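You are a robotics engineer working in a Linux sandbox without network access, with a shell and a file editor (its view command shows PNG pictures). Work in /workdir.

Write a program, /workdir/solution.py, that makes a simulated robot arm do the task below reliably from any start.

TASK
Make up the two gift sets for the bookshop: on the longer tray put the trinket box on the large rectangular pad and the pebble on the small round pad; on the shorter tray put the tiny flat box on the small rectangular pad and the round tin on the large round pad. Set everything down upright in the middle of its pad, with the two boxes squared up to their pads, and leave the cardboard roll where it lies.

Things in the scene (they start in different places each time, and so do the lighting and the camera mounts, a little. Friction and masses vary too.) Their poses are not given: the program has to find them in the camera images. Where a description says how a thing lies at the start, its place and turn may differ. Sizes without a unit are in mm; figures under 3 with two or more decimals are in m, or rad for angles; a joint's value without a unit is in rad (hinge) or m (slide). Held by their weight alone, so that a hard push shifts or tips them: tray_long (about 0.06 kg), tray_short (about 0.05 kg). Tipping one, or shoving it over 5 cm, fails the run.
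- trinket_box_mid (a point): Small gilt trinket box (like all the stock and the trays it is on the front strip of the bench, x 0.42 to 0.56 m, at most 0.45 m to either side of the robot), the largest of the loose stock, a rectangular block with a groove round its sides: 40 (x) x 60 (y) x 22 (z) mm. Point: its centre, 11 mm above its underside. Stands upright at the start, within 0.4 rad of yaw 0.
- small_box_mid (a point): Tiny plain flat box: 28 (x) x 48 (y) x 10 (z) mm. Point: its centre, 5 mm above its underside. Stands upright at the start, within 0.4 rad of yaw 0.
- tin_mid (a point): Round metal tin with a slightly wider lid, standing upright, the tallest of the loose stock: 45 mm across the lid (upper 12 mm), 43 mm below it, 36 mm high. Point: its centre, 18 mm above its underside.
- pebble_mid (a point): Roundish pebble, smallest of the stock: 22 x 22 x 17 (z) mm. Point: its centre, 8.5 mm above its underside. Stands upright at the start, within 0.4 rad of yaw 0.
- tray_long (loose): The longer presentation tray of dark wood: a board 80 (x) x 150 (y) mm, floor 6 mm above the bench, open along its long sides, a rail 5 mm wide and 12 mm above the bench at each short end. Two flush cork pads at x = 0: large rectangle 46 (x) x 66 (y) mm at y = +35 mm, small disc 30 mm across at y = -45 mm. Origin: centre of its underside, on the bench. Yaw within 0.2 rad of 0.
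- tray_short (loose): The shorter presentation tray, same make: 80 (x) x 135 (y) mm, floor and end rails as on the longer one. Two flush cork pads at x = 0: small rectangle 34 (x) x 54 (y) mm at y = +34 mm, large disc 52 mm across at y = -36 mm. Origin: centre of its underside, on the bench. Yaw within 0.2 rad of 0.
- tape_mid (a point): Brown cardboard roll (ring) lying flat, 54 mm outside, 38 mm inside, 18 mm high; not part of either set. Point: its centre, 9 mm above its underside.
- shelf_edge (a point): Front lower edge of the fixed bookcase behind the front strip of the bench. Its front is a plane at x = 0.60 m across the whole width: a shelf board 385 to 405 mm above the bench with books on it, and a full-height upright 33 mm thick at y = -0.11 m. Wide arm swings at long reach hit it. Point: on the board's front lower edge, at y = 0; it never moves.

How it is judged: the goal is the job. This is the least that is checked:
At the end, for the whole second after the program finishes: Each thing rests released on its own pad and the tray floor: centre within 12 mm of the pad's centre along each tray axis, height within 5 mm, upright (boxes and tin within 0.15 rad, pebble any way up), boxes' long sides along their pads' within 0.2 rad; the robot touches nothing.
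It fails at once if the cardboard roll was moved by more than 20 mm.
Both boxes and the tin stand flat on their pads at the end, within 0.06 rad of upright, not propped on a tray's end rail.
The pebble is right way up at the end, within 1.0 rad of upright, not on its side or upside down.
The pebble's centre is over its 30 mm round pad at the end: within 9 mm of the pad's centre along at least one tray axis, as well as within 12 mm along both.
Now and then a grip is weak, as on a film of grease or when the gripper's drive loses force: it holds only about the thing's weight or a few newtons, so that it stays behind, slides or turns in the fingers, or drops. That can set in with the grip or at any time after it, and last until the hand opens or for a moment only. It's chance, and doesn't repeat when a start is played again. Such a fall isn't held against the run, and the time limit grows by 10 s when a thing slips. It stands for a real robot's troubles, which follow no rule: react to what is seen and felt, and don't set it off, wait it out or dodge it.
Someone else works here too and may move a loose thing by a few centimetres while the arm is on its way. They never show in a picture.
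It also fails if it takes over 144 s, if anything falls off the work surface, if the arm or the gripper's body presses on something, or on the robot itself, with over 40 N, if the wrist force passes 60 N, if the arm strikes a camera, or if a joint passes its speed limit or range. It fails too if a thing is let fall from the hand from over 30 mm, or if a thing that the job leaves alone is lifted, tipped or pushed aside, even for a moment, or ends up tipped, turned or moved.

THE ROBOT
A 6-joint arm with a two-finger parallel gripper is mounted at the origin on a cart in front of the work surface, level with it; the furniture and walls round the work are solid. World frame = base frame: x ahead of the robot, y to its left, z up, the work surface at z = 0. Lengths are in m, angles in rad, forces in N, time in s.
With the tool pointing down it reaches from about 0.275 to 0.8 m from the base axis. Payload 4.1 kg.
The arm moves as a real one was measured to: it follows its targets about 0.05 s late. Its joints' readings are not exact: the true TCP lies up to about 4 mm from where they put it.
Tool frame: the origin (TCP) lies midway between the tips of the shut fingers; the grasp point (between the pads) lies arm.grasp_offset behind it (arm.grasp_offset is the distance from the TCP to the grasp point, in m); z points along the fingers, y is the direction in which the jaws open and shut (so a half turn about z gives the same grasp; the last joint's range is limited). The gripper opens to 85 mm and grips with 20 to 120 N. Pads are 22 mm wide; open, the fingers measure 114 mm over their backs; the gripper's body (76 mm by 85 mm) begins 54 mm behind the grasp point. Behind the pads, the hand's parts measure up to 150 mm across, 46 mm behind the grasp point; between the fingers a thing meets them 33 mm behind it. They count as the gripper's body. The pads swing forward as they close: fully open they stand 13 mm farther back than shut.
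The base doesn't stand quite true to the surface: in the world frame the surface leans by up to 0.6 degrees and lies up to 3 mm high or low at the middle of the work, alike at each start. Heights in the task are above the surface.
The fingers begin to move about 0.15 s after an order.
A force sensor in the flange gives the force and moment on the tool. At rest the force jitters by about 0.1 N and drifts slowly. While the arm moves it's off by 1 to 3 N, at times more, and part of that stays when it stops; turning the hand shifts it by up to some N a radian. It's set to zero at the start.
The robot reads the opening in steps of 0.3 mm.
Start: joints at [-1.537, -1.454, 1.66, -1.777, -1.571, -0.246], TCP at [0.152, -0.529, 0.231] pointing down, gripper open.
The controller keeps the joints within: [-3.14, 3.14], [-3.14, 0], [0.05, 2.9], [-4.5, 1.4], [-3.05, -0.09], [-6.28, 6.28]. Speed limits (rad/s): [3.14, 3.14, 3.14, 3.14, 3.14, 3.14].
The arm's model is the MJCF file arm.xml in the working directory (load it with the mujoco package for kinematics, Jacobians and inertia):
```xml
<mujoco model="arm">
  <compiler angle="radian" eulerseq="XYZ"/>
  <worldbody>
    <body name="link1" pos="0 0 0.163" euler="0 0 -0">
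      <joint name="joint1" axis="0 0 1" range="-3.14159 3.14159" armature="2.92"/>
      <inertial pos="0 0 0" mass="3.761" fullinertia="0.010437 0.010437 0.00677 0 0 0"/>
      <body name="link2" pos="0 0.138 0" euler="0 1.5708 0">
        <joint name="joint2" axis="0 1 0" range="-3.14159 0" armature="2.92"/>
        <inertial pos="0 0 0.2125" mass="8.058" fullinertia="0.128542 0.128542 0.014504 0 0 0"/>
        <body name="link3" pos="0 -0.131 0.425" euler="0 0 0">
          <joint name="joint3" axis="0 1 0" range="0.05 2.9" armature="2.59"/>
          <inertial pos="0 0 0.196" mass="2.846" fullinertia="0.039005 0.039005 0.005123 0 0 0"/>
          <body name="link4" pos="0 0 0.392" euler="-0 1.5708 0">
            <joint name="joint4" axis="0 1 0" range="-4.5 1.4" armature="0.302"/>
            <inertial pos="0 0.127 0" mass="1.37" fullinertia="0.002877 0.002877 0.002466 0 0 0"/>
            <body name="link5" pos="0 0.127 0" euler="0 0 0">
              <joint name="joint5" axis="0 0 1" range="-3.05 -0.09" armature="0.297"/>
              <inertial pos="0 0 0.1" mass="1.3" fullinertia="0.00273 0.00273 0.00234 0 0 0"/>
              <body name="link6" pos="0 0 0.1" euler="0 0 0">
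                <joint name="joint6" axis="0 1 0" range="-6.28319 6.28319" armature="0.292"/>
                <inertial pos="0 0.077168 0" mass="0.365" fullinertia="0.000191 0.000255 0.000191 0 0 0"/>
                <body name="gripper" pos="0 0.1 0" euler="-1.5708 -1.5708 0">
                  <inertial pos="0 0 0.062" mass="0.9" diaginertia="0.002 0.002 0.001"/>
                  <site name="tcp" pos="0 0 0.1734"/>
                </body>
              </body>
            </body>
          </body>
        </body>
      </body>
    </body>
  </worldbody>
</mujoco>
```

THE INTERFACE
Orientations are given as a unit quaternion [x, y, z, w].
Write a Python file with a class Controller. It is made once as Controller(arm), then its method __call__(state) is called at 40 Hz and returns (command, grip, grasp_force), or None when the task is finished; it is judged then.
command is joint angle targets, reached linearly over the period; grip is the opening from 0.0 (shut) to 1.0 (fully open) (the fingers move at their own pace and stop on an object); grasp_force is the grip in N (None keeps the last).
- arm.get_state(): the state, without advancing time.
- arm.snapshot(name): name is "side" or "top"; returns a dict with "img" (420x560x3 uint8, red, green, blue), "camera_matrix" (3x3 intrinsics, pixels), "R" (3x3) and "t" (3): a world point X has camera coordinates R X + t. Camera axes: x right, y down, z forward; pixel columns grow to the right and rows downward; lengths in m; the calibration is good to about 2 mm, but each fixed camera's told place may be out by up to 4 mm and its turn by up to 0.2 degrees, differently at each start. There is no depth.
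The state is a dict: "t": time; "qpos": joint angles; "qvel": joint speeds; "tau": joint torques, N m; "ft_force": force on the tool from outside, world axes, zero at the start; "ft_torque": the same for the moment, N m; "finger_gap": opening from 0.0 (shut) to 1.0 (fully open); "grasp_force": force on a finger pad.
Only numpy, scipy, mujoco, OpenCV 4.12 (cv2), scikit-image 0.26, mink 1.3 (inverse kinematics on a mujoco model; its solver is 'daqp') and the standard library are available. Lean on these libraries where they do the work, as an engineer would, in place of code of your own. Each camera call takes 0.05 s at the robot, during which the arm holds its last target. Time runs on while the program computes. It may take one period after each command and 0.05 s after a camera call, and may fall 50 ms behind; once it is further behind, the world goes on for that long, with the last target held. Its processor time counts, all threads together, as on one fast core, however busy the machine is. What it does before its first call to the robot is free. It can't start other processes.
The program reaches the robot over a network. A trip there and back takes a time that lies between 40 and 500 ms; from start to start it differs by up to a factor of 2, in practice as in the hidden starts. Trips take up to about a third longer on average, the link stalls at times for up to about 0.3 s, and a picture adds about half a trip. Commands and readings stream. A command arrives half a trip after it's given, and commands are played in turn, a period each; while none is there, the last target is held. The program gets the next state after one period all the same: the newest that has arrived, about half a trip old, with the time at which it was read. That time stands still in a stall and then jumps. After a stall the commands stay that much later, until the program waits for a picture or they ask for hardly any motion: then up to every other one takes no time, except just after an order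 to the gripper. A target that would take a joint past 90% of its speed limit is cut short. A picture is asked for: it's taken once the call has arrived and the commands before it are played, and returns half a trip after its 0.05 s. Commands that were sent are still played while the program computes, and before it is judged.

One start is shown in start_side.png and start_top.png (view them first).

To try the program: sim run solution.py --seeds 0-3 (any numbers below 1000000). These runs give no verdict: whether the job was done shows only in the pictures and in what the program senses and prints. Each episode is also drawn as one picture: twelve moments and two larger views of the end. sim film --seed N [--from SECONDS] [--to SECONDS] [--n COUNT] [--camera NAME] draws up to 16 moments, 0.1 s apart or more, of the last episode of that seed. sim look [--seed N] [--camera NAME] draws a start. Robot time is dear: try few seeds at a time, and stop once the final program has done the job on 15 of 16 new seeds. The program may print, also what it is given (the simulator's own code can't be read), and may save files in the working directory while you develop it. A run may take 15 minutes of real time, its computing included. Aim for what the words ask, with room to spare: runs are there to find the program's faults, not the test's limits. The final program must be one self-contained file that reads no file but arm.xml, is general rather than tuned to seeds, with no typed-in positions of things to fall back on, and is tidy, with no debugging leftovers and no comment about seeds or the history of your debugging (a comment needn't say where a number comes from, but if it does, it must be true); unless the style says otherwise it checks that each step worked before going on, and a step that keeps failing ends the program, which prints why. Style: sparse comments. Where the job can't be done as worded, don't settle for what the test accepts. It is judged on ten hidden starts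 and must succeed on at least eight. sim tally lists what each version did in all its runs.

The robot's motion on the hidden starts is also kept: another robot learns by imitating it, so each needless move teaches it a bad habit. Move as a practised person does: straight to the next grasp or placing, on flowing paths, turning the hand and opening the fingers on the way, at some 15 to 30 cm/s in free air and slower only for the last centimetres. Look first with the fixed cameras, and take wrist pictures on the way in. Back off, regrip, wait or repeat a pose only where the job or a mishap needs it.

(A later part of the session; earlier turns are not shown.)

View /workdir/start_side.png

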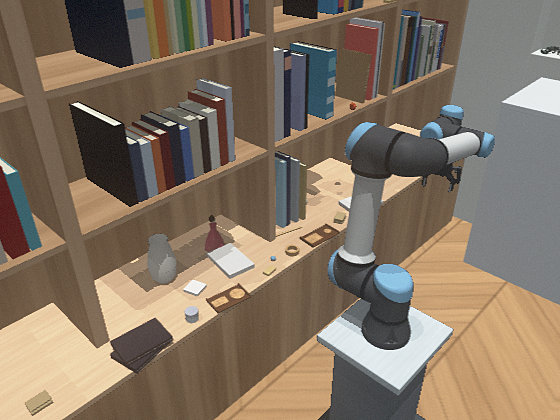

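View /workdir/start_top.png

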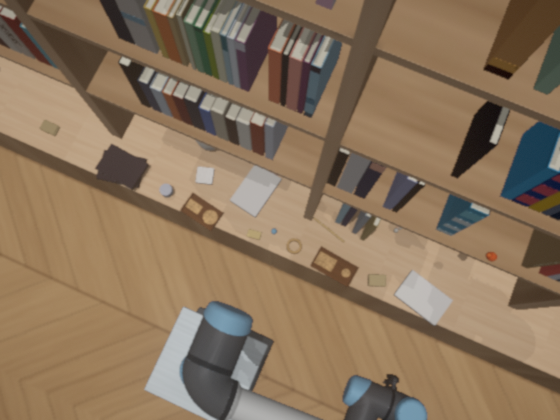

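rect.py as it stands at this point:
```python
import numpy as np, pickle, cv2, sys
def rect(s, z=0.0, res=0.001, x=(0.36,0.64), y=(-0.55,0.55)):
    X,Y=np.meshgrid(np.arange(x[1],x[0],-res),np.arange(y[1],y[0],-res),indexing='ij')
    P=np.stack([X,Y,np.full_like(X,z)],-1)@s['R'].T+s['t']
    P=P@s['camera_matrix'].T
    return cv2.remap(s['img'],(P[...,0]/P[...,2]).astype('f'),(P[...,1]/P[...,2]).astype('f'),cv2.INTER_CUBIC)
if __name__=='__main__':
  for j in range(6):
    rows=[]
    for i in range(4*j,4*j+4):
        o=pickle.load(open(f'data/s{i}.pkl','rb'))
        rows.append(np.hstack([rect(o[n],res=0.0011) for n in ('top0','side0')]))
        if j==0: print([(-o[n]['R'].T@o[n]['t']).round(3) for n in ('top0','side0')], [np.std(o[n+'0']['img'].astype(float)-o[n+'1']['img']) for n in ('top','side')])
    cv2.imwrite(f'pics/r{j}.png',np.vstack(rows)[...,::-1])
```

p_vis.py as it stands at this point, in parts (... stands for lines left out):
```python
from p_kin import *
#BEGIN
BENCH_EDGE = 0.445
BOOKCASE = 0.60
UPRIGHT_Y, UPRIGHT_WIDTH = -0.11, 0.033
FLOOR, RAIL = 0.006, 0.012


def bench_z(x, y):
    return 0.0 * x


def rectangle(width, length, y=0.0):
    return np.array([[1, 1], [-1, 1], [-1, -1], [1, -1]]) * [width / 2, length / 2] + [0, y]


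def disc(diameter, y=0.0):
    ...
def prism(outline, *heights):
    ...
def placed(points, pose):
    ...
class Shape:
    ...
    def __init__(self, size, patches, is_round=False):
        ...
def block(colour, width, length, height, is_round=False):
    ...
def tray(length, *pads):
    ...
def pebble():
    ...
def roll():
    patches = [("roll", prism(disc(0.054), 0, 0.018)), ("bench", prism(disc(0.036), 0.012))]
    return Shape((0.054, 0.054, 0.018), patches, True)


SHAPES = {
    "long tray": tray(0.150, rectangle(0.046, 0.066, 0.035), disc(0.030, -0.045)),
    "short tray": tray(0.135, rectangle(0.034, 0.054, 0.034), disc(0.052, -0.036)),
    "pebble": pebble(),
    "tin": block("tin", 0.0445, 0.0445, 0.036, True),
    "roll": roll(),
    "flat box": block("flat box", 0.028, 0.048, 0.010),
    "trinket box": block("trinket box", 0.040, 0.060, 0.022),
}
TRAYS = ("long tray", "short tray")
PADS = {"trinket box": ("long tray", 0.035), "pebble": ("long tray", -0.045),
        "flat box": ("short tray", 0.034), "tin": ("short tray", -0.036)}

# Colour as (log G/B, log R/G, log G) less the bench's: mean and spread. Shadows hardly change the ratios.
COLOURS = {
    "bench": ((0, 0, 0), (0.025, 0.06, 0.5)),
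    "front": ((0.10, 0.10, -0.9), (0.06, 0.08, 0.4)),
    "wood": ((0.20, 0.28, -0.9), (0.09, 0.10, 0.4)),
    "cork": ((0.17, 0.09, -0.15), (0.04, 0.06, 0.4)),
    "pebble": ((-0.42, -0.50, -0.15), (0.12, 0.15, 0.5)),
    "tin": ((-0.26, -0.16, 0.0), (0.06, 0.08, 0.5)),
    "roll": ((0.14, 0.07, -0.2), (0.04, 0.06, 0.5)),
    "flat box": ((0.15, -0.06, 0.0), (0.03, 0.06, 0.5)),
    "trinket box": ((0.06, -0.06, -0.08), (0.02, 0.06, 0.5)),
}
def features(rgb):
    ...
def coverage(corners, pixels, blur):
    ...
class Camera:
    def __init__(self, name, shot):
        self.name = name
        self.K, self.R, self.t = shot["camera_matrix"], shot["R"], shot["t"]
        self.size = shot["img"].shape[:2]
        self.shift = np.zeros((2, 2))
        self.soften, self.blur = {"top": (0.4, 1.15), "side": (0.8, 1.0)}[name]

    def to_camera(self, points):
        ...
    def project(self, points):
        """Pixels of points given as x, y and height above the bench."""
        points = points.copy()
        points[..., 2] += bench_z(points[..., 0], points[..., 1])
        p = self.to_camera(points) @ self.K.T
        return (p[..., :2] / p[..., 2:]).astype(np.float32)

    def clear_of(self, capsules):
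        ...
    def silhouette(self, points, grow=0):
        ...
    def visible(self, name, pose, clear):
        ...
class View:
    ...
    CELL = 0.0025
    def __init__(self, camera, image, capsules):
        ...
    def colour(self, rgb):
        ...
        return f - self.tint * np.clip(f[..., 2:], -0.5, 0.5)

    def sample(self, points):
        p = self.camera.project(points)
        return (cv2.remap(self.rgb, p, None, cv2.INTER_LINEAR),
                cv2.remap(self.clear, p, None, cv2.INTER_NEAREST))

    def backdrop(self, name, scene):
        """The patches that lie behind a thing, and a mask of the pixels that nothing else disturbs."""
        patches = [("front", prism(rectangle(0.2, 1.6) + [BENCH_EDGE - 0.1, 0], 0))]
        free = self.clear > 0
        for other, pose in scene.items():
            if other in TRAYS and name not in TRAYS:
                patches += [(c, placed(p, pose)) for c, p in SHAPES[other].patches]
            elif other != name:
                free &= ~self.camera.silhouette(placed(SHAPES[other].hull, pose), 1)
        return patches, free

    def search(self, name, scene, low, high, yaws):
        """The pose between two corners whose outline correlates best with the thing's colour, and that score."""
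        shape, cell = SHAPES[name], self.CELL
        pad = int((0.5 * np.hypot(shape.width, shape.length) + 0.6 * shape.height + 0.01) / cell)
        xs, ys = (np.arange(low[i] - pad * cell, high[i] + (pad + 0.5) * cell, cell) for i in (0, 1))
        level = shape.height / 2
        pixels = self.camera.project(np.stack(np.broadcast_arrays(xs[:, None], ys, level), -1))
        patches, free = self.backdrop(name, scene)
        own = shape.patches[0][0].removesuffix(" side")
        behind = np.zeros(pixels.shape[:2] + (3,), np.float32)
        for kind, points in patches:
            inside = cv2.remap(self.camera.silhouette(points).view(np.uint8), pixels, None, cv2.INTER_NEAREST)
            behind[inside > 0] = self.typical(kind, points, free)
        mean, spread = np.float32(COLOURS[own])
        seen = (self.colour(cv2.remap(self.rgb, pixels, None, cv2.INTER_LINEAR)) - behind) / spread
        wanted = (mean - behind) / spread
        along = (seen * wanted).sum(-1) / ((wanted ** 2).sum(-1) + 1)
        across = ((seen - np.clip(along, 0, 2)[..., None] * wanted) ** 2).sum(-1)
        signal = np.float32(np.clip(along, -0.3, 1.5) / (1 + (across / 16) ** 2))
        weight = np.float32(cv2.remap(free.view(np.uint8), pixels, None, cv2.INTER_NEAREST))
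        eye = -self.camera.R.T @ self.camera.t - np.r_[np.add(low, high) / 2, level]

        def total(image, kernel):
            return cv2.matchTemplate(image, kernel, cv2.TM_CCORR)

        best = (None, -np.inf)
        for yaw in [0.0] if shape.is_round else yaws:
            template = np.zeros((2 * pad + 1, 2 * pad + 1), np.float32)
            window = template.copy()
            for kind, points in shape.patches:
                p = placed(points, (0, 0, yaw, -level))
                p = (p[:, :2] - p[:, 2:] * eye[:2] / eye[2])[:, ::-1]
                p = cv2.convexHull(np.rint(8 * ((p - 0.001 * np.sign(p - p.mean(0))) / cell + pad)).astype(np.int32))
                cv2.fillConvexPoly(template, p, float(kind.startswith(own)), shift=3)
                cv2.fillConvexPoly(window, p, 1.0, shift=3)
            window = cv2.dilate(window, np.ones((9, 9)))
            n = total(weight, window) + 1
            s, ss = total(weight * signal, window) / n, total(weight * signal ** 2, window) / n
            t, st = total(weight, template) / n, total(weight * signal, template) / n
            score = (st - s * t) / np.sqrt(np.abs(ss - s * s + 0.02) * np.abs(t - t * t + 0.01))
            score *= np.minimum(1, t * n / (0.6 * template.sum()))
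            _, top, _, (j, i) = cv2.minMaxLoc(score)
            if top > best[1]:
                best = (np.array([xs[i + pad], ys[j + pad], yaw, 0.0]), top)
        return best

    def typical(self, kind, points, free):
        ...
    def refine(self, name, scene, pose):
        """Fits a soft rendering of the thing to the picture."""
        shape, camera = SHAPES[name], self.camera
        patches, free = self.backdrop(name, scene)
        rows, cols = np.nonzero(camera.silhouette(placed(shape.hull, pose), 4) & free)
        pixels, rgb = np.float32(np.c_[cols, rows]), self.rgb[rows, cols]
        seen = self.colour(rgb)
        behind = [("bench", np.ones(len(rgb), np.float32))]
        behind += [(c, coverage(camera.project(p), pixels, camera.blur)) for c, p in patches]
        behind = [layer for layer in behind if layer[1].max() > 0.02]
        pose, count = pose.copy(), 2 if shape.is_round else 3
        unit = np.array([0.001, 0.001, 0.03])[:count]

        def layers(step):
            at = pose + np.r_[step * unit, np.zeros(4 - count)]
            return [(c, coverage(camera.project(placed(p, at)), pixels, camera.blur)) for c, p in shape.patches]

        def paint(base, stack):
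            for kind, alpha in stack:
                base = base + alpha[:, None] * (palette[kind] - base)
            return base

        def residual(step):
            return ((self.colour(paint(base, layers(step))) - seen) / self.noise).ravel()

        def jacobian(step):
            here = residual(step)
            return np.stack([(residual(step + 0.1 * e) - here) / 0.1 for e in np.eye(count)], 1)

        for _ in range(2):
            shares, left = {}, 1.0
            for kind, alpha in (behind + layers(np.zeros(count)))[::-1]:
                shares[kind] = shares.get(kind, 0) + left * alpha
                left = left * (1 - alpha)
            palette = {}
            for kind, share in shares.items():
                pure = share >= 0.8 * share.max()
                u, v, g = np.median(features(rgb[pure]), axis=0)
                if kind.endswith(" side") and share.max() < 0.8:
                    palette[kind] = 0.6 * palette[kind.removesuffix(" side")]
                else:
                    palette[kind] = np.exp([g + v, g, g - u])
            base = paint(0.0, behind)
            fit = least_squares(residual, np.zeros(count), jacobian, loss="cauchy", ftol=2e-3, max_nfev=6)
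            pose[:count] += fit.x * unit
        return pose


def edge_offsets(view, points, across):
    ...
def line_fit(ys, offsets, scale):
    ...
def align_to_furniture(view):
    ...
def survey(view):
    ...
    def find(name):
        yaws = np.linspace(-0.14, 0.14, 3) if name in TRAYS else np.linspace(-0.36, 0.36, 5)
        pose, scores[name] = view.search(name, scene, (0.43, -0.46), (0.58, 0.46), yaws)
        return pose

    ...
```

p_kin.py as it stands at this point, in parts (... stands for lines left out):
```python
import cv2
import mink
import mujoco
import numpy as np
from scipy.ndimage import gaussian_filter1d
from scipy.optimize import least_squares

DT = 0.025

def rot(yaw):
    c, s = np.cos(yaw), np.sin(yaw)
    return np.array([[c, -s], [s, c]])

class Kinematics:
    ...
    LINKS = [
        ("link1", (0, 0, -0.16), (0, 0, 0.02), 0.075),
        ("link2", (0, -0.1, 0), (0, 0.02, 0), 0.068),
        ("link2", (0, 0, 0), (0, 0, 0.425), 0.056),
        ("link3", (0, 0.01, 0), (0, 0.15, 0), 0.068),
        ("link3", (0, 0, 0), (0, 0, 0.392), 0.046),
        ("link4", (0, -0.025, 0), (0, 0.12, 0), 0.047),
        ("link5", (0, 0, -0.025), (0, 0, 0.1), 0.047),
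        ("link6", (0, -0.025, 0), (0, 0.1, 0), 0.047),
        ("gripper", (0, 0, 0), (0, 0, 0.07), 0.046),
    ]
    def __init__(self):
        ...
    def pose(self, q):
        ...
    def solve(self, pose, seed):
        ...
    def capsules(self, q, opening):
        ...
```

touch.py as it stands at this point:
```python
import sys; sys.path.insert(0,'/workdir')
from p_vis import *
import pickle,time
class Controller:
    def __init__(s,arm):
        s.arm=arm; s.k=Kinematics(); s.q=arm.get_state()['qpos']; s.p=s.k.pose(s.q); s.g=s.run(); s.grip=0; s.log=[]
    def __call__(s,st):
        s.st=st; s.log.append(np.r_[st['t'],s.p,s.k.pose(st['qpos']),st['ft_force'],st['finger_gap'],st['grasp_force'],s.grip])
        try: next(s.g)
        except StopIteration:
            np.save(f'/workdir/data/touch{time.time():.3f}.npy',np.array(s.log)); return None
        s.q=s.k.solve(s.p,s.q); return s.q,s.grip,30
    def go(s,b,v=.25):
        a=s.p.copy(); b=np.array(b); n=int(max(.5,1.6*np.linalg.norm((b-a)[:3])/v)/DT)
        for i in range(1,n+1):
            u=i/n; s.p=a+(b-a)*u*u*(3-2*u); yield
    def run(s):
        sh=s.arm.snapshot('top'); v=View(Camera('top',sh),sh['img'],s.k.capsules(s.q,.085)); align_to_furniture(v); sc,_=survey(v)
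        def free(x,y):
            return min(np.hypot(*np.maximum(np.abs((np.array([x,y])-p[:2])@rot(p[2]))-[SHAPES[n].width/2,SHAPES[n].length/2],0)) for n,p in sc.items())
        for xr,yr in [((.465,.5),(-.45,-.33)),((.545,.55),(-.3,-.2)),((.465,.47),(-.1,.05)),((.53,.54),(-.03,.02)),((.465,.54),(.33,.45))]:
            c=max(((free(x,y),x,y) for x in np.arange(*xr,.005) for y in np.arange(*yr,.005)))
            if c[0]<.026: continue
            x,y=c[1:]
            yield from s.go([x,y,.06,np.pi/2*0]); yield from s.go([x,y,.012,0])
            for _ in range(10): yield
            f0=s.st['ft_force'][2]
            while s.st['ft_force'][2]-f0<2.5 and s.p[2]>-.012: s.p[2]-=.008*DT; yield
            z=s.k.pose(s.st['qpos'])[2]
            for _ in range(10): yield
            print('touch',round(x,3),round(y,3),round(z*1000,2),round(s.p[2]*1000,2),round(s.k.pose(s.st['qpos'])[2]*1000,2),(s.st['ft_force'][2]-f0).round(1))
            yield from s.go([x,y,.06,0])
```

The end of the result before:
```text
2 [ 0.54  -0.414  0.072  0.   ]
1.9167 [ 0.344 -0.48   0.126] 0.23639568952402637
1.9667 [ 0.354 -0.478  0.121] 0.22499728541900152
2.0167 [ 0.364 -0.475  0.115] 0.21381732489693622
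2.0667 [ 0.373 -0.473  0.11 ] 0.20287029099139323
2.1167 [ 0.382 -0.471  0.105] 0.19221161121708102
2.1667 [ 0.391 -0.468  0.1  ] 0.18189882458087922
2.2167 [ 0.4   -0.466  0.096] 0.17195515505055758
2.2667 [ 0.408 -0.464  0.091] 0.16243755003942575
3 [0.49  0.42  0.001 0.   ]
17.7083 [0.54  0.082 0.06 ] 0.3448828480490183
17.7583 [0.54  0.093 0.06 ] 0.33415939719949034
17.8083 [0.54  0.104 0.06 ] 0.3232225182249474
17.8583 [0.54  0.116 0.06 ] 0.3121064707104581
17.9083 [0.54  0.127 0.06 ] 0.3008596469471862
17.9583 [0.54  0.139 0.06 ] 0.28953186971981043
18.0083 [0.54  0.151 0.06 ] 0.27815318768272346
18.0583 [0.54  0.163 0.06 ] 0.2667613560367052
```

```bash
cd /workdir; python - <<'E'
s=open('p_vis.py').read()
s=s.replace('''def bench_z(x, y):
    return 0.0 * x
''','''def bench_z(y):
    """Height of the bench as the arm reads it, measured by touch."""
    return 0.00435 - 0.00085 * y + 0.0029 * y * y
''').replace("bench_z(points[..., 0], points[..., 1])","bench_z(points[..., 1])")
s=s.replace('''"pebble": ((-0.42, -0.50, -0.15), (0.12, 0.15, 0.5))''','''"pebble": ((-0.33, -0.39, -0.13), (0.08, 0.10, 0.5))''').replace('''"tin": ((-0.26, -0.16, 0.0), (0.06, 0.08, 0.5))''','''"tin": ((-0.22, -0.16, 0.0), (0.05, 0.07, 0.5))''')
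s=s.replace('''((0.15, -0.06, 0.0), (0.03, 0.06, 0.5))''','''((0.125, -0.04, 0.03), (0.03, 0.045, 0.5))''').replace('''((0.06, -0.06, -0.08), (0.02, 0.06, 0.5))''','''((0.06, -0.04, -0.05), (0.02, 0.035, 0.5))''')
s=s.replace("np.clip(along, -0.3, 1.5)","np.clip(along, -0.6, 1.5)")
s=s.replace("def search(self, name, scene, low, high, yaws):","def search(self, name, scene, low, high, yaws, on_trays=True):")
s=s.replace("patches, free = self.backdrop(name, scene)\n        own","patches, free = self.backdrop(name, scene, on_trays)\n        own")
s=s.replace("def backdrop(self, name, scene):","def backdrop(self, name, scene, on_trays=True):").replace("if other in TRAYS and name not in TRAYS:","if on_trays and other in TRAYS and name not in TRAYS:")
s=s.replace("(0.58, 0.46), yaws)","(0.58, 0.46), yaws, on_trays=False)")
open('p_vis.py','w').write(s)
E
python tv.py 0 64 | awk '/^[0-9]/{print $0}!/^[0-9]/{print}' | tail -n 71 | python -c "
import sys,re,numpy as np
L=sys.stdin.read().splitlines(); A=np.array([[float(x) for x in re.sub(r'[\[\]]',' ',l).split()] for l in L[:64]]); print(np.nanmin(A,0).round(2),np.nanargmin(A,0)); print('\n'.join(L[64:]))"
cat > p_ctl.py <<'E'
from p_vis import *
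import itertools
#BEGIN
STROKE = 0.085
GRIP_FORCE = 20.0
GRIP_HEIGHT = {"flat box": 0.003, "pebble": 0.003, "trinket box": 0.007, "tin": 0.014}
CLUTTER_HEIGHT = 0.03
HOVER, REACH = 0.06, 0.55
SPEED, ACCELERATION = 0.28, 0.9
FOUND = 0.42
TRIES = 4


class Failure(Exception):
    pass


def half_turn(angle):
    return (angle + np.pi / 2) % np.pi - np.pi / 2


def tip_setback(opening):
    """How far the finger tips stand behind the TCP."""
    return 0.057 - np.sqrt(0.0571 ** 2 - (opening / 2 - 0.0049) ** 2)


def box_distance(points, half):
    return np.linalg.norm(np.maximum(np.abs(points) - half, 0), axis=-1)


def filled(outline, step=0.0025):
    low, high = outline.min(0), outline.max(0)
    grid = np.stack(np.meshgrid(*(np.linspace(a, b, int((b - a) / step) + 2) for a, b in zip(low, high))), -1)
    grid = grid.reshape(-1, 2)
    return grid[coverage(outline * 1000, np.float32(grid * 1000), 1.0) > 0.3]


def arch(start, goal, leave, cruise, arrive):
    """Straight up to one height, over at a second, straight down from a third, with round corners."""
    span = np.hypot(*(goal - start)[:2])
    r = min(0.5, 0.07 / max(span, 1e-6))
    a = np.linspace(0, np.pi / 2, 25)
    n = np.linspace(0, 1, 25)
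    share = np.r_[0 * n, r * (1 - np.cos(a)), r + (1 - 2 * r) * n, 1 - r + r * np.sin(a), 0 * n + 1]
    path = start + share[:, None] * (goal - start)
    path[:, 2] = np.r_[start[2] + (leave - start[2]) * n, leave + (cruise - leave) * np.sin(a), 0 * n + cruise,
                       arrive + (cruise - arrive) * np.cos(a), arrive + (goal[2] - arrive) * n]
    path[:, 3] = start[3] + share ** 2 * (3 - 2 * share) * (goal[3] - start[3])
    return path, share


def timed(path, speed=SPEED, landing=None):
    """One pose for each period, within limits on speed and acceleration; landing is the speed near the end."""
    length = np.r_[0, np.cumsum(np.linalg.norm(np.diff(path, axis=0) * [1, 1, 1, 0.12], axis=1) + 1e-9)]
    s = np.linspace(0, length[-1], int(length[-1] / 0.001) + 5)
    path = np.stack([np.interp(s, length, column) for column in path.T], 1)
    bend = np.linalg.norm(gaussian_filter1d(np.gradient(path[:, :3], s, axis=0), 3, axis=0, order=1), axis=1) / s[1]
    limit = np.minimum(speed ** 2, 1.5 * ACCELERATION / (bend + 1e-6))
    if landing:
        limit = np.minimum(limit, (landing + 5 * np.maximum(s[-1] - s - 0.003, 0)) ** 2)
    limit[[0, -1]] = 0
    gain = 2 * ACCELERATION * s
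    v = np.sqrt(np.minimum(np.minimum.accumulate(limit - gain) + gain,
                           np.minimum.accumulate((limit + gain)[::-1])[::-1] - gain).clip(0))
    t = np.r_[0, np.cumsum(2 * s[1] / (v[1:] + v[:-1]))]
    along = gaussian_filter1d(np.interp(np.arange(-DT, t[-1] + 2 * DT, DT), t, s), 1.0, mode="nearest")
    along[-1] = s[-1]
    return np.stack([np.interp(along, s, column) for column in path.T], 1)


class Bench:
    """What is known of the work: the poses of the loose things, and the clutter to keep clear of."""

    def __init__(self, top, side):
        align_to_furniture(top)
        self.scene, scores = survey(top)
        if min(scores.values()) < FOUND:
            raise Failure(f"cannot see the {min(scores, key=scores.get)}")
        self.align(side)
        self.footprints = {name: np.vstack([prism(filled(p[:, :2]), p[:, 2].max()) for _, p in shape.patches])
                           if name in TRAYS else prism(filled(shape.outline), shape.height)
                           for name, shape in SHAPES.items()}
        self.map_clutter(top)

    def align(self, side):
        """Makes the side camera agree with the top one."""
        seen = {}
        for name, pose in self.scene.items():
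            if side.camera.visible(name, pose, side.clear) > 0.8:
                found, score = side.search(name, {}, pose[:2] - 0.02, pose[:2] + 0.02, [pose[2]])
                if score > FOUND:
                    seen[name] = found
        if len(seen) < 3:
            raise Failure("the two cameras do not agree")
        side.camera.shift[0] += np.median([(seen[name] - self.scene[name])[:2] for name in seen], axis=0)
        ys = np.array([self.scene[name][1] for name in seen])
        errors = np.array([side.refine(name, self.scene, self.scene[name]) - self.scene[name] for name in seen])
        change = np.stack([line_fit(ys, errors[:, i], 0.002) for i in (0, 1)], 1)
        side.camera.shift += change
        errors[:, :2] -= change[0] + ys[:, None] * change[1]
        side.camera.bias = dict(zip(seen, errors))

    def map_clutter(self, top):
        grid = np.stack(np.meshgrid(np.arange(BENCH_EDGE + 0.012, 0.66, 0.004), np.arange(-0.6, 0.6, 0.004)), -1)
        grid = np.dstack([grid, np.full(grid.shape[:2], 0.01)])
        free = top.backdrop(None, self.scene, on_trays=False)[1].view(np.uint8)
        free = cv2.remap(cv2.erode(free, np.ones((3, 3))), top.camera.project(grid), None, cv2.INTER_NEAREST)
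        colour = top.colour(top.sample(grid)[0])
        points = grid[(free > 0) & ((np.abs(colour[..., 0]) > 0.08) | (colour[..., 2] < -1.0))][:, :2]
        self.clutter = prism(points, CLUTTER_HEIGHT)
        upright = filled(rectangle(0.06, UPRIGHT_WIDTH) + [BOOKCASE + 0.03, UPRIGHT_Y])
        # Whatever stands inside the bookcase is taken to be tall.
        self.tall = np.vstack([upright, points[points[:, 0] > BOOKCASE + 0.015]])
        self.tall_tree = cKDTree(self.tall)

    def obstacles(self, but=None):
        return np.vstack([self.clutter] + [placed(self.footprints[name], pose)
                                           for name, pose in self.scene.items() if name != but])

    def hand_room(self, pose, opening):
        """Clearance of the knuckles and the gripper's body from the bookcase."""
        near = self.tall[self.tall_tree.query_ball_point(pose[:2], 0.09)]
        if not len(near):
            return 0.015
        p = (near - pose[:2]) @ rot(pose[3])
        knuckles = box_distance(p, [0.0655 + 0.1 * opening - 0.01, 0.01]) - 0.01
        return min(knuckles.min(), np.hypot(*p.T).min() - 0.043, 0.015)

    def support(self, xy):
        for name in TRAYS:
            pose, shape = self.scene[name], SHAPES[name]
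            if box_distance((xy - pose[:2]) @ rot(pose[2]), [shape.width / 2, shape.length / 2]) == 0:
                return FLOOR
        return 0.0

    def pad(self, name):
        tray_name, y = PADS[name]
        pose = self.scene[tray_name]
        return np.r_[pose[:2] + rot(pose[2]) @ [0, y], pose[2], FLOOR]

    def on_pad(self, name):
        pad, pose = self.pad(name), self.scene[name]
        across, along = (pose - pad)[:2] @ rot(pad[2])
        to_rail = along * np.sign(PADS[name][1])
        square = SHAPES[name].is_round or abs(half_turn(pose[2] - pad[2])) < 0.15
        return square and max(abs(across), abs(along)) < 0.007 and (name == "pebble" or to_rail < 0.0045)

    def track(self, view, name, reach=0.05, spin=0.45):
        """Looks for a thing round where it was last, and updates its pose. False if it isn't there."""
        old = self.scene[name]
        low = np.maximum(old[:2] - reach, (BENCH_EDGE - 0.005, -0.58))
        high = np.minimum(old[:2] + reach, (BOOKCASE + 0.01, 0.58))
        yaws = old[2] + np.linspace(-spin, spin, 1 + 2 * round(spin / 0.2))
        pose, score = view.search(name, self.scene, low, high, yaws)
        DBG(self, view, name, pose, score)
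        if score < FOUND:
            return False
        if name not in TRAYS and self.support(pose[:2]):
            eye = -view.camera.R.T @ view.camera.t
            pose[:2] += FLOOR * (eye[:2] - pose[:2]) / eye[2]
            pose[3] = FLOOR
        if np.hypot(*(pose - old)[:2]) < 0.004 and abs(pose[2] - old[2]) < 0.01:
            pose = old
        pose = view.refine(name, self.scene, pose) - view.camera.bias.get(name, 0)
        DBG(self, view, name, pose, None)
        turn = 0.04 if name in TRAYS else 0.12
        if view.camera.name == "top" and view.camera.visible(name, pose, view.clear) > 0.97 \
                or np.hypot(*(pose - old)[:2]) > 0.004 or abs(pose[2] - old[2]) > turn:
            self.scene[name] = pose
        return True

    def grasp(self, name, hand_yaw):
        """The hand's pose, the opening on the way in, and the width held, for the best grasp that has room."""
        shape, pose = SHAPES[name], self.scene[name]
        if shape.is_round:
            square = self.pad(name)[2]
            options = [(square + turn, shape.width, 0.003 * abs(turn)) for turn in np.arange(-6, 6) * np.pi / 12]
        else:
            options = [(pose[2], shape.width, 0.0), (pose[2] + np.pi / 2, shape.length, 0.0045)]
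        around = self.obstacles(but=name)
        around = around[np.hypot(*(around[:, :2] - pose[:2]).T) < 0.08]
        best = None
        for (yaw, width, cost), margin in itertools.product(options, (0.024, 0.018, 0.012)):
            lengthwise = width > shape.width
            tips = pose[3] + GRIP_HEIGHT[name] + 0.0015 * lengthwise
            hand = np.r_[pose[:2], tips - tip_setback(width), hand_yaw + half_turn(yaw - hand_yaw)]
            opening = width + margin
            p = np.abs((around[around[:, 2] > tips - 0.002, :2] - pose[:2]) @ rot(yaw))
            fingers = box_distance(p - [(opening + width) / 4 + 0.007, 0], [margin / 4 + 0.003, 0.007]) - 0.004
            room = min(fingers.min(initial=0.007), self.hand_room(hand, opening))
            merit = room - cost + 0.2 * margin
            if best is None or merit > best[0]:
                best = merit, room, hand, opening, width
        if best[1] < -0.003:
            raise Failure(f"no room for the fingers round the {name}")
        return best[2:]

    def route(self, start, goal, opening, held=None, hang=0.0):
        """A low path over what lies in between, bowed away from the bookcase where the hand needs it."""
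        around = self.obstacles(but=held)
        line = np.linspace(start[:2], goal[:2], 40)
        distance, nearest = cKDTree(line).query(around[:, :2], distance_upper_bound=0.06)
        heights = around[distance < 0.06, 2] + hang
        from_start = nearest[distance < 0.06] / 39 * np.hypot(*(goal - start)[:2])
        from_goal = np.hypot(*(goal - start)[:2]) - from_start
        leave = max(start[2], heights[from_start < 0.02].max(initial=hang) + 0.004)
        arrive = max(goal[2], heights[from_goal < 0.02].max(initial=hang) + 0.004)
        cruise = max(heights.max(initial=hang) + 0.016, arrive, min(leave + 0.015, max(leave, HOVER)))
        path, share = arch(start, goal, leave, cruise, arrive)
        if start[2] > 2 * HOVER:
            path[:, 2] = cruise + (start[2] - cruise) * (1 - share) ** 1.5 + np.minimum(path[:, 2] - cruise, 0) * share
        rooms = np.array([self.hand_room(p, opening) for p in path])
        wanted = min(0.008, rooms[0] - 0.001, rooms[-1] - 0.001)
        if rooms.min() >= wanted:
            return path
        peak = np.clip(share[rooms < wanted].mean(), 0.1, 0.9)
        bow = np.sin(np.pi / 2 * np.minimum(share / peak, (1 - share) / (1 - peak)))
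        for depth in np.arange(0.01, 0.13, 0.01):
            bowed = path - depth * bow[:, None] * [1, 0, 0, 0]
            if all(self.hand_room(p, opening) >= wanted for p in bowed):
                return bowed
        raise Failure("no way past the bookcase")


class Controller:
    """Poses of the hand are (x, y, height above the bench, heading of the jaws)."""

    def __init__(self, arm):
        cv2.setNumThreads(1)
        self.arm, self.kinematics = arm, Kinematics()
        self.cameras = {}
        self.state = arm.get_state()
        self.q = np.array(self.state["qpos"])
        self.hand = self.kinematics.pose(self.q)
        self.hand[2] -= bench_z(self.hand[1])
        self.opening = STROKE
        self.unchecked = set()
        self.steps = self.job()

    def __call__(self, state):
        self.state = state
        try:
            next(self.steps)
        except StopIteration:
            return None
        except Failure as failure:
            print("Stopped:", failure)
            return None
        self.q = self.joints(self.hand)
        return self.q, self.opening / STROKE, GRIP_FORCE

    @property
    def gap(self):
        return self.state["finger_gap"] * STROKE

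    def joints(self, hand):
        return self.kinematics.solve(hand + [0, 0, bench_z(hand[1]), 0], self.q)

    def follow(self, poses, alarm=None, braking=8):
        """Plays the poses; on an alarm brakes along the path and returns False."""
        for i, self.hand in enumerate(poses):
            yield
            if alarm and alarm():
                for at in i + np.cumsum(np.linspace(1, 0, braking + 2)[1:-1]):
                    self.hand = np.array([np.interp(at, np.arange(len(poses)), c) for c in poses.T])
                    yield
                return False
        return True

    def wait_for(self, condition, seconds):
        for _ in range(int(seconds / DT)):
            if condition():
                return True
            yield
        return False

    def lower(self, goal, landing):
        """Comes down on the goal; False if something is felt on the way."""
        n = np.linspace(0, 1, 40)[:, None]
        path = self.hand + (1 - (1 - n) ** 2.5) * (goal - self.hand)
        path[:, 2:3] = self.hand[2] + n ** 1.5 * (goal - self.hand)[2]
        rest = self.state["ft_force"][2]
        return (yield from self.follow(timed(path, 0.2, landing), lambda: self.state["ft_force"][2] - rest > 7, 0))

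    def look(self, name):
        shot = self.arm.snapshot(name)
        camera = self.cameras.setdefault(name, Camera(name, shot))
        self.state = self.arm.get_state()
        return View(camera, shot["img"], self.kinematics.capsules(self.q, self.gap))

    def lookout(self, name, above, opening, share):
        """The place nearest to a pose from which a camera sees a thing past the arm, and that camera."""
        back = np.sign(self.hand[1] - above[1])
        offsets = itertools.product((0, -0.03, -0.06, -0.09, -0.12), (0, 0.03, 0.06, 0.09, 0.12, -0.03, -0.06))
        spots = [np.r_[min(above[0], REACH) + dx, above[1] + back * dy, above[2:]] for dx, dy in offsets]
        spots.sort(key=lambda p: 1.5 * np.hypot(*(p - above)[:2]) + np.hypot(*(p - self.hand)[:2]))
        for spot in spots:
            if self.bench.hand_room(spot, opening) >= min(0.008, self.bench.hand_room(above, opening)):
                capsules = self.kinematics.capsules(self.joints(spot), opening)
                for camera in self.cameras.values():
                    if camera.visible(name, self.bench.scene[name], camera.clear_of(capsules)) >= share:
                        return spot, camera.name
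        raise Failure(f"no view of the {name}")

    def travel(self, goal):
        if np.abs(goal - self.hand).max() > 0.001:
            yield from self.follow(timed(self.bench.route(self.hand, goal, max(self.opening, self.gap))))

    def travel_opening(self, goal, opening):
        """Travels, and sets the opening once the fingers are clear of things."""
        poses = timed(self.bench.route(self.hand, goal, max(opening, self.opening)))
        clear = np.argmax(poses[:, 2] >= min(0.045, poses[:, 2].max()))
        yield from self.follow(poses[:clear])
        self.opening = opening
        yield from self.follow(poses[clear:])

    def find(self, name):
        """Searches for a thing that isn't where it was thought to be, if need be from in front of the bench."""
        for retreat in (False, True):
            if retreat:
                yield from self.travel(np.r_[BENCH_EDGE - 0.1, self.hand[1], 0.1, self.hand[3]])
            for camera in self.cameras:
                view, old = self.look(camera), self.bench.scene[name]
                if self.bench.track(view, name, 1.0 if retreat else 0.15, 0.45 if name in TRAYS else 1.5):
                    if retreat or view.camera.visible(name, self.bench.scene[name], view.clear) > 0.6:
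                        return
                    self.bench.scene[name] = old
        raise Failure(f"lost sight of the {name}")

    def check_placed(self, view, share=0.9):
        for name in list(self.unchecked):
            if view.camera.visible(name, self.bench.scene[name], view.clear) >= share:
                if self.bench.track(view, name, 0.015, 0.2):
                    self.unchecked.remove(name)
                    DBGP(self, view, name)

    def pick(self, name):
        """Returns the width held, or None if the grasp failed."""
        bench = self.bench
        for _ in range(TRIES):
            grasp, opening, width = bench.grasp(name, self.hand[3])
            spot, camera = self.lookout(name, np.r_[grasp[:2], HOVER, grasp[3]], opening, 0.8)
            yield from self.travel_opening(spot, opening)
            if not bench.track(self.look(camera), name):
                yield from self.find(name)
                continue
            if bench.on_pad(name):
                return None
            planned = grasp
            grasp, self.opening, width = bench.grasp(name, self.hand[3])
            if abs(grasp[3] - planned[3]) < 0.6:
                break
        else:
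            raise Failure(f"the {name} keeps changing its place")
        NOTE(self, 'pick', name, grasp, self.opening, camera, spot)
        if not (yield from self.descend(grasp, name, 0.04)):
            print(f"Touched something on the way down to the {name}.")
            return None
        self.opening = 0.0
        yield
        if self.unchecked:
            self.check_placed(self.look("top"))
        yield from self.wait_for(lambda: self.state["grasp_force"] > 0.6 * GRIP_FORCE or self.gap < width / 2, 1.0)
        NOTE(self, 'held', self.gap, self.state['grasp_force'])
        if abs(self.gap - width) > 0.005:
            print(f"The fingers did not close on the {name} as they should.")
            yield from self.release(opening)
            return None
        return self.gap

    def descend(self, goal, name, landing, hang=0.0):
        """From a look to a grasp or placing in one sweep, coming down straight at the end."""
        around = self.bench.obstacles(but=None if not hang else name)
        near = cKDTree(np.linspace(self.hand[:2], goal[:2], 10)).query(around[:, :2])[0] < 0.05
        drift = np.hypot(*(goal - self.hand)[:2]) + 0.03 * abs(goal[3] - self.hand[3])
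        level = self.hand[2] if drift < 0.003 else min(self.hand[2], around[near, 2].max(initial=0) + hang + 0.003)
        if drift > 0.003 and level > self.hand[2] - 0.006:
            level = self.hand[2] - 0.006
        a = np.linspace(0, np.pi / 2, 25)[:, None]
        over = self.hand + np.sin(a) * (goal - self.hand)
        if drift < 0.003:
            level = (self.hand[2] + goal[2]) / 2
        over[:, 2:3] = level + (self.hand[2] - level) * np.cos(a)
        rest = self.state["ft_force"][2]
        return (yield from self.follow(timed(np.vstack([over, goal]), 0.2, landing),
                                       lambda: self.state["ft_force"][2] - rest > 7, 0))

    def release(self, opening):
        shut, self.opening = self.gap, opening
        if not (yield from self.wait_for(lambda: self.gap > min(shut + 0.002, opening - 0.002), 1.5)):
            raise Failure("the gripper does not open")

    def place(self, name, width):
        """Carries the held thing to its pad; False if it is lost on the way."""
        bench, shape = self.bench, SHAPES[name]
        tray_name, start = PADS[name][0], bench.scene[name]
        hang = self.hand[2] - start[3]
        lengthwise = not shape.is_round and width > (shape.width + shape.length) / 2
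        turn = np.pi / 2 * lengthwise

        def target():
            pad = bench.pad(name)
            height = max(FLOOR + hang + 0.0004, (RAIL + 0.0015 - tip_setback(width)) * lengthwise)
            return np.r_[pad[:2], height, self.hand[3] + half_turn(pad[2] + turn - self.hand[3])]

        def slipped():
            return self.gap < width - 0.005

        goal = target()
        spot, camera = self.lookout(tray_name, np.r_[goal[:2], hang + 0.03, goal[3]], width, 0.4)
        around = bench.obstacles(but=name)
        spot[2] = max(spot[2], around[np.hypot(*(around[:, :2] - spot[:2]).T) < 0.05, 2].max(initial=0) + hang + 0.01)
        poses = timed(bench.route(self.hand, spot, width, name, hang), 0.2 if name == "pebble" else SPEED)
        lifted_at = self.hand
        if not (yield from self.follow(poses, slipped)):
            reached = np.argmin(np.linalg.norm(poses - self.hand, axis=1))
            fell = poses[max(reached - 14, 0)]
            bench.scene[name] = np.r_[fell[:2], start[2] + fell[3] - lifted_at[3], 0]
            return False
        bench.scene[name] = np.r_[spot[:2], goal[3] - turn, spot[2] - hang]
        view = self.look(camera)
        if not bench.track(view, tray_name, spin=0.2):
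            other, = set(self.cameras) - {camera}
            if not bench.track(self.look(other), tray_name, 0.08, 0.4):
                print(f"Cannot see the {tray_name}; going by where it was.")
        if slipped():
            bench.scene[name][3] = 0
            return False
        goal = target()
        NOTE(self, 'place', name, goal, camera, spot)
        if not (yield from self.descend(goal, name, 0.025, hang)):
            NOTE(self, 'early', self.hand, self.state['ft_force'])
            self.hand[2] += 0.001
        bench.scene[name] = bench.pad(name)
        if slipped():
            return False
        yield from self.release(min(width + 0.016, STROKE))
        self.unchecked.add(name)
        return True

    def order(self, names):
        """The order with the least travel."""
        def distance(sequence):
            ends = [self.hand] + [self.bench.pad(name) for name in sequence]
            return sum(np.hypot(*(self.bench.scene[name] - end)[:2]) for name, end in zip(sequence, ends))
        return min(itertools.permutations(names), key=distance)

    def job(self):
        bench = self.bench = Bench(self.look("top"), self.look("side"))
        tries = dict.fromkeys(PADS, 0)
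        while True:
            todo = [name for name in PADS if not bench.on_pad(name)]
            if todo:
                name = self.order(todo)[0]
                tries[name] += 1
                if tries[name] > TRIES:
                    raise Failure(f"could not set the {name} on its pad in {TRIES} tries")
                width = yield from self.pick(name)
                if width and not (yield from self.place(name, width)):
                    print(f"The {name} slipped from the fingers.")
                    opening = SHAPES[name].width + 0.024
                    above = np.r_[bench.scene[name][:2], HOVER, self.hand[3]]
                    yield from self.travel_opening(self.lookout(name, above, opening, 0.8)[0], opening)
                    yield from self.find(name)
            elif self.unchecked:
                name = min(self.unchecked, key=lambda n: np.hypot(*(bench.scene[n] - self.hand)[:2]))
                spot, camera = self.lookout(name, np.r_[self.hand[:2], HOVER + 0.02, self.hand[3]], self.opening, 0.9)
                yield from self.travel(spot)
                self.check_placed(self.look(camera), 0.85)
                if name in self.unchecked:
                    self.unchecked.remove(name)
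                    yield from self.find(name)
            else:
                print("Both gift sets are made up.")
                return
E
cat > build.py <<'E'
import re,sys
k=open('p_kin.py').read().replace("import cv2\n","import itertools\n\nimport cv2\n").replace("import least_squares\n","import least_squares\nfrom scipy.spatial import cKDTree\n")
body=k+open('p_vis.py').read().split('#BEGIN\n')[1].join(['\n\n','\n\n'])+open('p_ctl.py').read().split('#BEGIN\n')[1]
open('dev.py','w').write(body+open('hooks.py').read())
open('solution.py','w').write(''.join(l for l in body.splitlines(True) if not re.match(r'\s*(DBG|DBGP|NOTE)\(',l)))
E
cat > hooks.py <<'E'

import pickle,time,os
np.set_printoptions(precision=1,suppress=True,linewidth=200)
REC={'shots':[],'log':[],'placed':[]}
def DBG(b,view,name,pose,score):
    d=(pose-b.scene[name])*[1000,1000,100,1000]
    if score is not None: REC['s']=score
    if score is None or score<FOUND: print(f"   {view.camera.name} {name} score {REC['s']:.2f} vis {view.camera.visible(name,pose,view.clear):.2f} d {d[:3]}")
    if score is None: REC['last']=pose
    REC['shots'].append((len(REC['log']),view.camera.name,np.uint8(view.rgb),view.clear,view.camera.shift.copy(),dict(K=view.camera.K,R=view.camera.R,t=view.camera.t),name,pose.copy(),score,{k:v.copy() for k,v in b.scene.items()}))
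def DBGP(c,view,name):
    pad=c.bench.pad(name); p=REC['last']; e=np.r_[(p-pad)[:2]@rot(pad[2])*1000,half_turn(p[2]-pad[2])*100]
    print('   PLACED',name,view.camera.name,e,c.bench.on_pad(name)); REC['placed'].append((name,view.camera.name,e,pad,REC['pk'][name]))
def NOTE(c,*a):
    if a[0]=='pick': REC.setdefault('pk',{})[a[1]]=a[2]
    print(f"{c.state['t']:.1f}",*[np.round(x*1000).astype(int) if isinstance(x,(np.ndarray,float)) else x for x in a])
_call=Controller.__call__
def call(s,st):
    try: r=_call(s,st)
    except Exception:
        import traceback; traceback.print_exc(file=__import__('sys').stdout); r=None
    REC['log'].append(np.r_[st['t'],s.hand,s.kinematics.pose(st['qpos']),st['ft_force'],st['finger_gap'],st['grasp_force'],s.opening])
    if r is None:
        sh={n:s.arm.snapshot(n) for n in ('top','side')}; REC['end']=sh
        tag=f'{time.time():.3f}'; print('rec',tag); pickle.dump(REC,open(f'/workdir/rec/{tag}.pkl','wb'))
    return r
Controller.__call__=call
E
mkdir -p rec; python - <<'E'
s=open('/workdir/p_vis.py').read()
s=s.replace("        self.shift = np.zeros((2, 2))\n","        self.shift, self.bias = np.zeros((2, 2)), {}\n")
open('/workdir/p_vis.py','w').write(s)
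s=open('/workdir/p_ctl.py').read()
a=s.index("    def lower(");b=s.index("    def look(")
open('/workdir/p_ctl.py','w').write(s[:a]+s[b:])
E
python build.py; sim run dev.py --seeds 0,2
```

```text
[0.   0.16 0.53 0.44 0.72 0.8  0.69 0.82 0.39 0.42 0.32 0.75 0.76 0.44
 0.78 0.39] [ 0  1 20 25 15 15 17  3 63 29 29 47  2 10  7 63]
long tray 64 [ 0.56 -0.83  0.16] [0.58 0.77 0.95] [1.79 2.11 2.66]
short tray 64 [ 0.6  -0.98  0.05] [0.61 0.8  1.05] [2.57 3.19 2.96]
pebble 57 [-0.45  0.56  0.  ] [0.59 0.66 0.  ] [2.07 1.98 0.  ]
tin 55 [-0.63  0.19  0.  ] [1.35 1.44 0.  ] [3.63 4.5  0.  ]
roll 61 [ 0.5  -0.73  0.  ] [0.78 0.75 0.  ] [2.6  2.68 0.  ]
flat box 57 [-0.49  0.38  5.81] [0.64 0.94 5.05] [ 1.75  4.36 16.14]
trinket box 60 [-0.27  1.6   1.2 ] [0.57 1.08 4.62] [ 1.88  6.27 12.73]
seed 0: ran (25.95 s, 0.28 s of it while the program computed)
  peaks (forces smoothed over 0.04 s; joint_speed as a share of its limit): {'wrist_N': 4.57, 'joint_speed': 0.59}
  printed:
       side flat box score 0.83 vis 1.00 d [ 0.6  0.1 -5.4]
    3.8 pick flat box [492 -39   2 350] 52 side [492 -39  60 350]
    5.0 held 27 22795
       side short tray score 0.57 vis 0.60 d [-0.7 -2.1  1.3]
    6.2 place flat box [ 503 -198    9   92] side [ 503 -198   32   92]
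       side pebble score 0.83 vis 1.00 d [-0.1 -1.   0. ]
    8.1 pick pebble [ 510 -112    3 -203] 46 side [ 510 -112   60 -203]
       top flat box score 0.53 vis 1.00 d [-0.9  0.1  2.4]
       PLACED flat box top [-0.9  0.2  2.4] True
    9.3 held 19 21129
       side long tray score 0.61 vis 0.89 d [ 0.2 -2.2  2.2]
    11.5 place pebble [ 478  206    9 -203] side [ 478  206   33 -203]
       side trinket box score 0.73 vis 0.95 d [-0.4 -1.1 -5.1]
    13.6 pick trinket box [471 104   5 235] 64 side [471 104  60 235]
    14.7 held 39 19351
       side long tray score 0.67 vis 0.83 d [ 0.4 -1.1  0.4]
    16.1 place trinket box [ 494  284   11 -203] side [ 494  284   35 -203]
       side tin score 0.88 vis 0.86 d [-0.3  0.   0. ]
    18.2 pick tin [530 423  11  92] 68 side [530 423  60  92]
       top pebble score 0.79 vis 1.00 d [-3.8  0.8 20.3]
       PLACED pebble top [-3.8 -0.  20.3] True
    19.4 held 44 20465
       side short tray score 0.60 vis 0.88 d [ 0.1 -2.8  1. ]
    22.5 place tin [ 509 -267   18   92] side [ 509 -267   41   92]
       side trinket box score 0.61 vis 1.00 d [-0.1  0.1 -9.2]
       PLACED trinket box side [-0.1  0.1 -9.2] True
       side tin score 0.72 vis 1.00 d [ 2.   0.6 -9.2]
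       PLACED tin side [ 2.   0.4 -9.2] True
    Both gift sets are made up.
    rec 1799214500.176
seed 2: ran (32.74 s, 0.32 s of it while the program computed)
  peaks (forces smoothed over 0.04 s; joint_speed as a share of its limit): {'wrist_N': 4.34, 'joint_speed': 0.36}; upsets: ['trinket_box was moved 19 mm at 2.4 s']
  printed:
       top trinket box score 0.86 vis 0.91 d [16.5 -9.4 -2.1]
    3.0 pick trinket box [ 551 -423    5   52] 64 top [ 445 -443   60   73]
    4.7 held 39 21626
       side long tray score 0.66 vis 0.81 d [-0.1 -1.9 -0. ]
    8.0 place trinket box [ 485  285   11 -165] side [ 485  285   35 -165]
       side pebble score 0.82 vis 0.94 d [ 0.2 -0.3  0. ]
    10.1 pick pebble [ 509  385    3 -165] 46 side [ 509  385   60 -165]
    11.4 held 19 19051
       side long tray score 0.77 vis 0.89 d [ 0.4 -2.6 -0.1]
    13.0 place pebble [ 472  206    9 -165] side [ 472  206   33 -165]
       top tin score 0.84 vis 0.81 d [-5.1 -2.1  0. ]
    14.9 pick tin [ 482  113   11 -188] 68 top [ 457  175   60 -450]
       top trinket box score 0.81 vis 1.00 d [-0.3  6.1 -1. ]
       PLACED trinket box top [-1.3  6.  -1. ] False
    16.4 held 44 19683
       side short tray score 0.65 vis 0.76 d [-0.8 -1.7 -1.3]
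    18.7 place tin [ 480 -282   18 -188] side [ 480 -282   41 -188]
       side flat box score 0.84 vis 1.00 d [-0.   0.   0.5]
    21.4 pick flat box [496 -52   2 445] 52 side [496 -52  60 445]
       top pebble score 0.79 vis 1.00 d [-3.1  1.6 16.5]
       PLACED pebble top [-3.3  1.1 16.5] True
       top tin score 0.65 vis 1.00 d [-0.3  3.9 18.8]
       PLACED tin top [-1.   3.8 18.8] True
    22.6 held 27 21263
       side short tray score 0.56 vis 0.65 d [-0.5 -2.5 -0.2]
    24.1 place flat box [ 493 -213    9 -188] side [ 493 -213   54 -188]
       side trinket box score 0.59 vis 0.95 d [  0.1  -8.2 -11.3]
       top flat box score 0.68 vis 1.00 d [0.5 5.4 0.8]
       PLACED flat box top [-0.5  5.4  0.8] False
       side flat box score 0.54 vis 0.96 d [-1.4 -7.1 -4. ]
    Both gift sets are made up.
    rec 1799214510.048
seed 0 drawn, picture: /workdir/pics/film_73_0.png
seed 2 drawn, picture: /workdir/pics/film_73_2.png
2 run
```

View /workdir/pics/film_73_2.png

```bash
cd /workdir; cat > endv.py <<'E'
from rect import *
import glob,sys
from p_vis import *
fs=sorted(glob.glob('rec/*.pkl'))[-int(sys.argv[1]):]
rows=[]
for f in fs:
    R=pickle.load(open(f,'rb')); sc=R['shots'][-1][-1]; r=[]
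    for cam in ('top','side'):
      for t in TRAYS:
        p=sc[t]; r.append(rect(R['end'][cam],z=.012,res=.0004 if cam=='top' else .0004,x=(p[0]-.055,p[0]+.07),y=(p[1]-.1,p[1]+.1))[:312,:500])
    rows.append(np.hstack(r))
cv2.imwrite('pics/end.png',np.vstack(rows)[...,::-1])
E
python endv.py 2
```

View /workdir/pics/end.png

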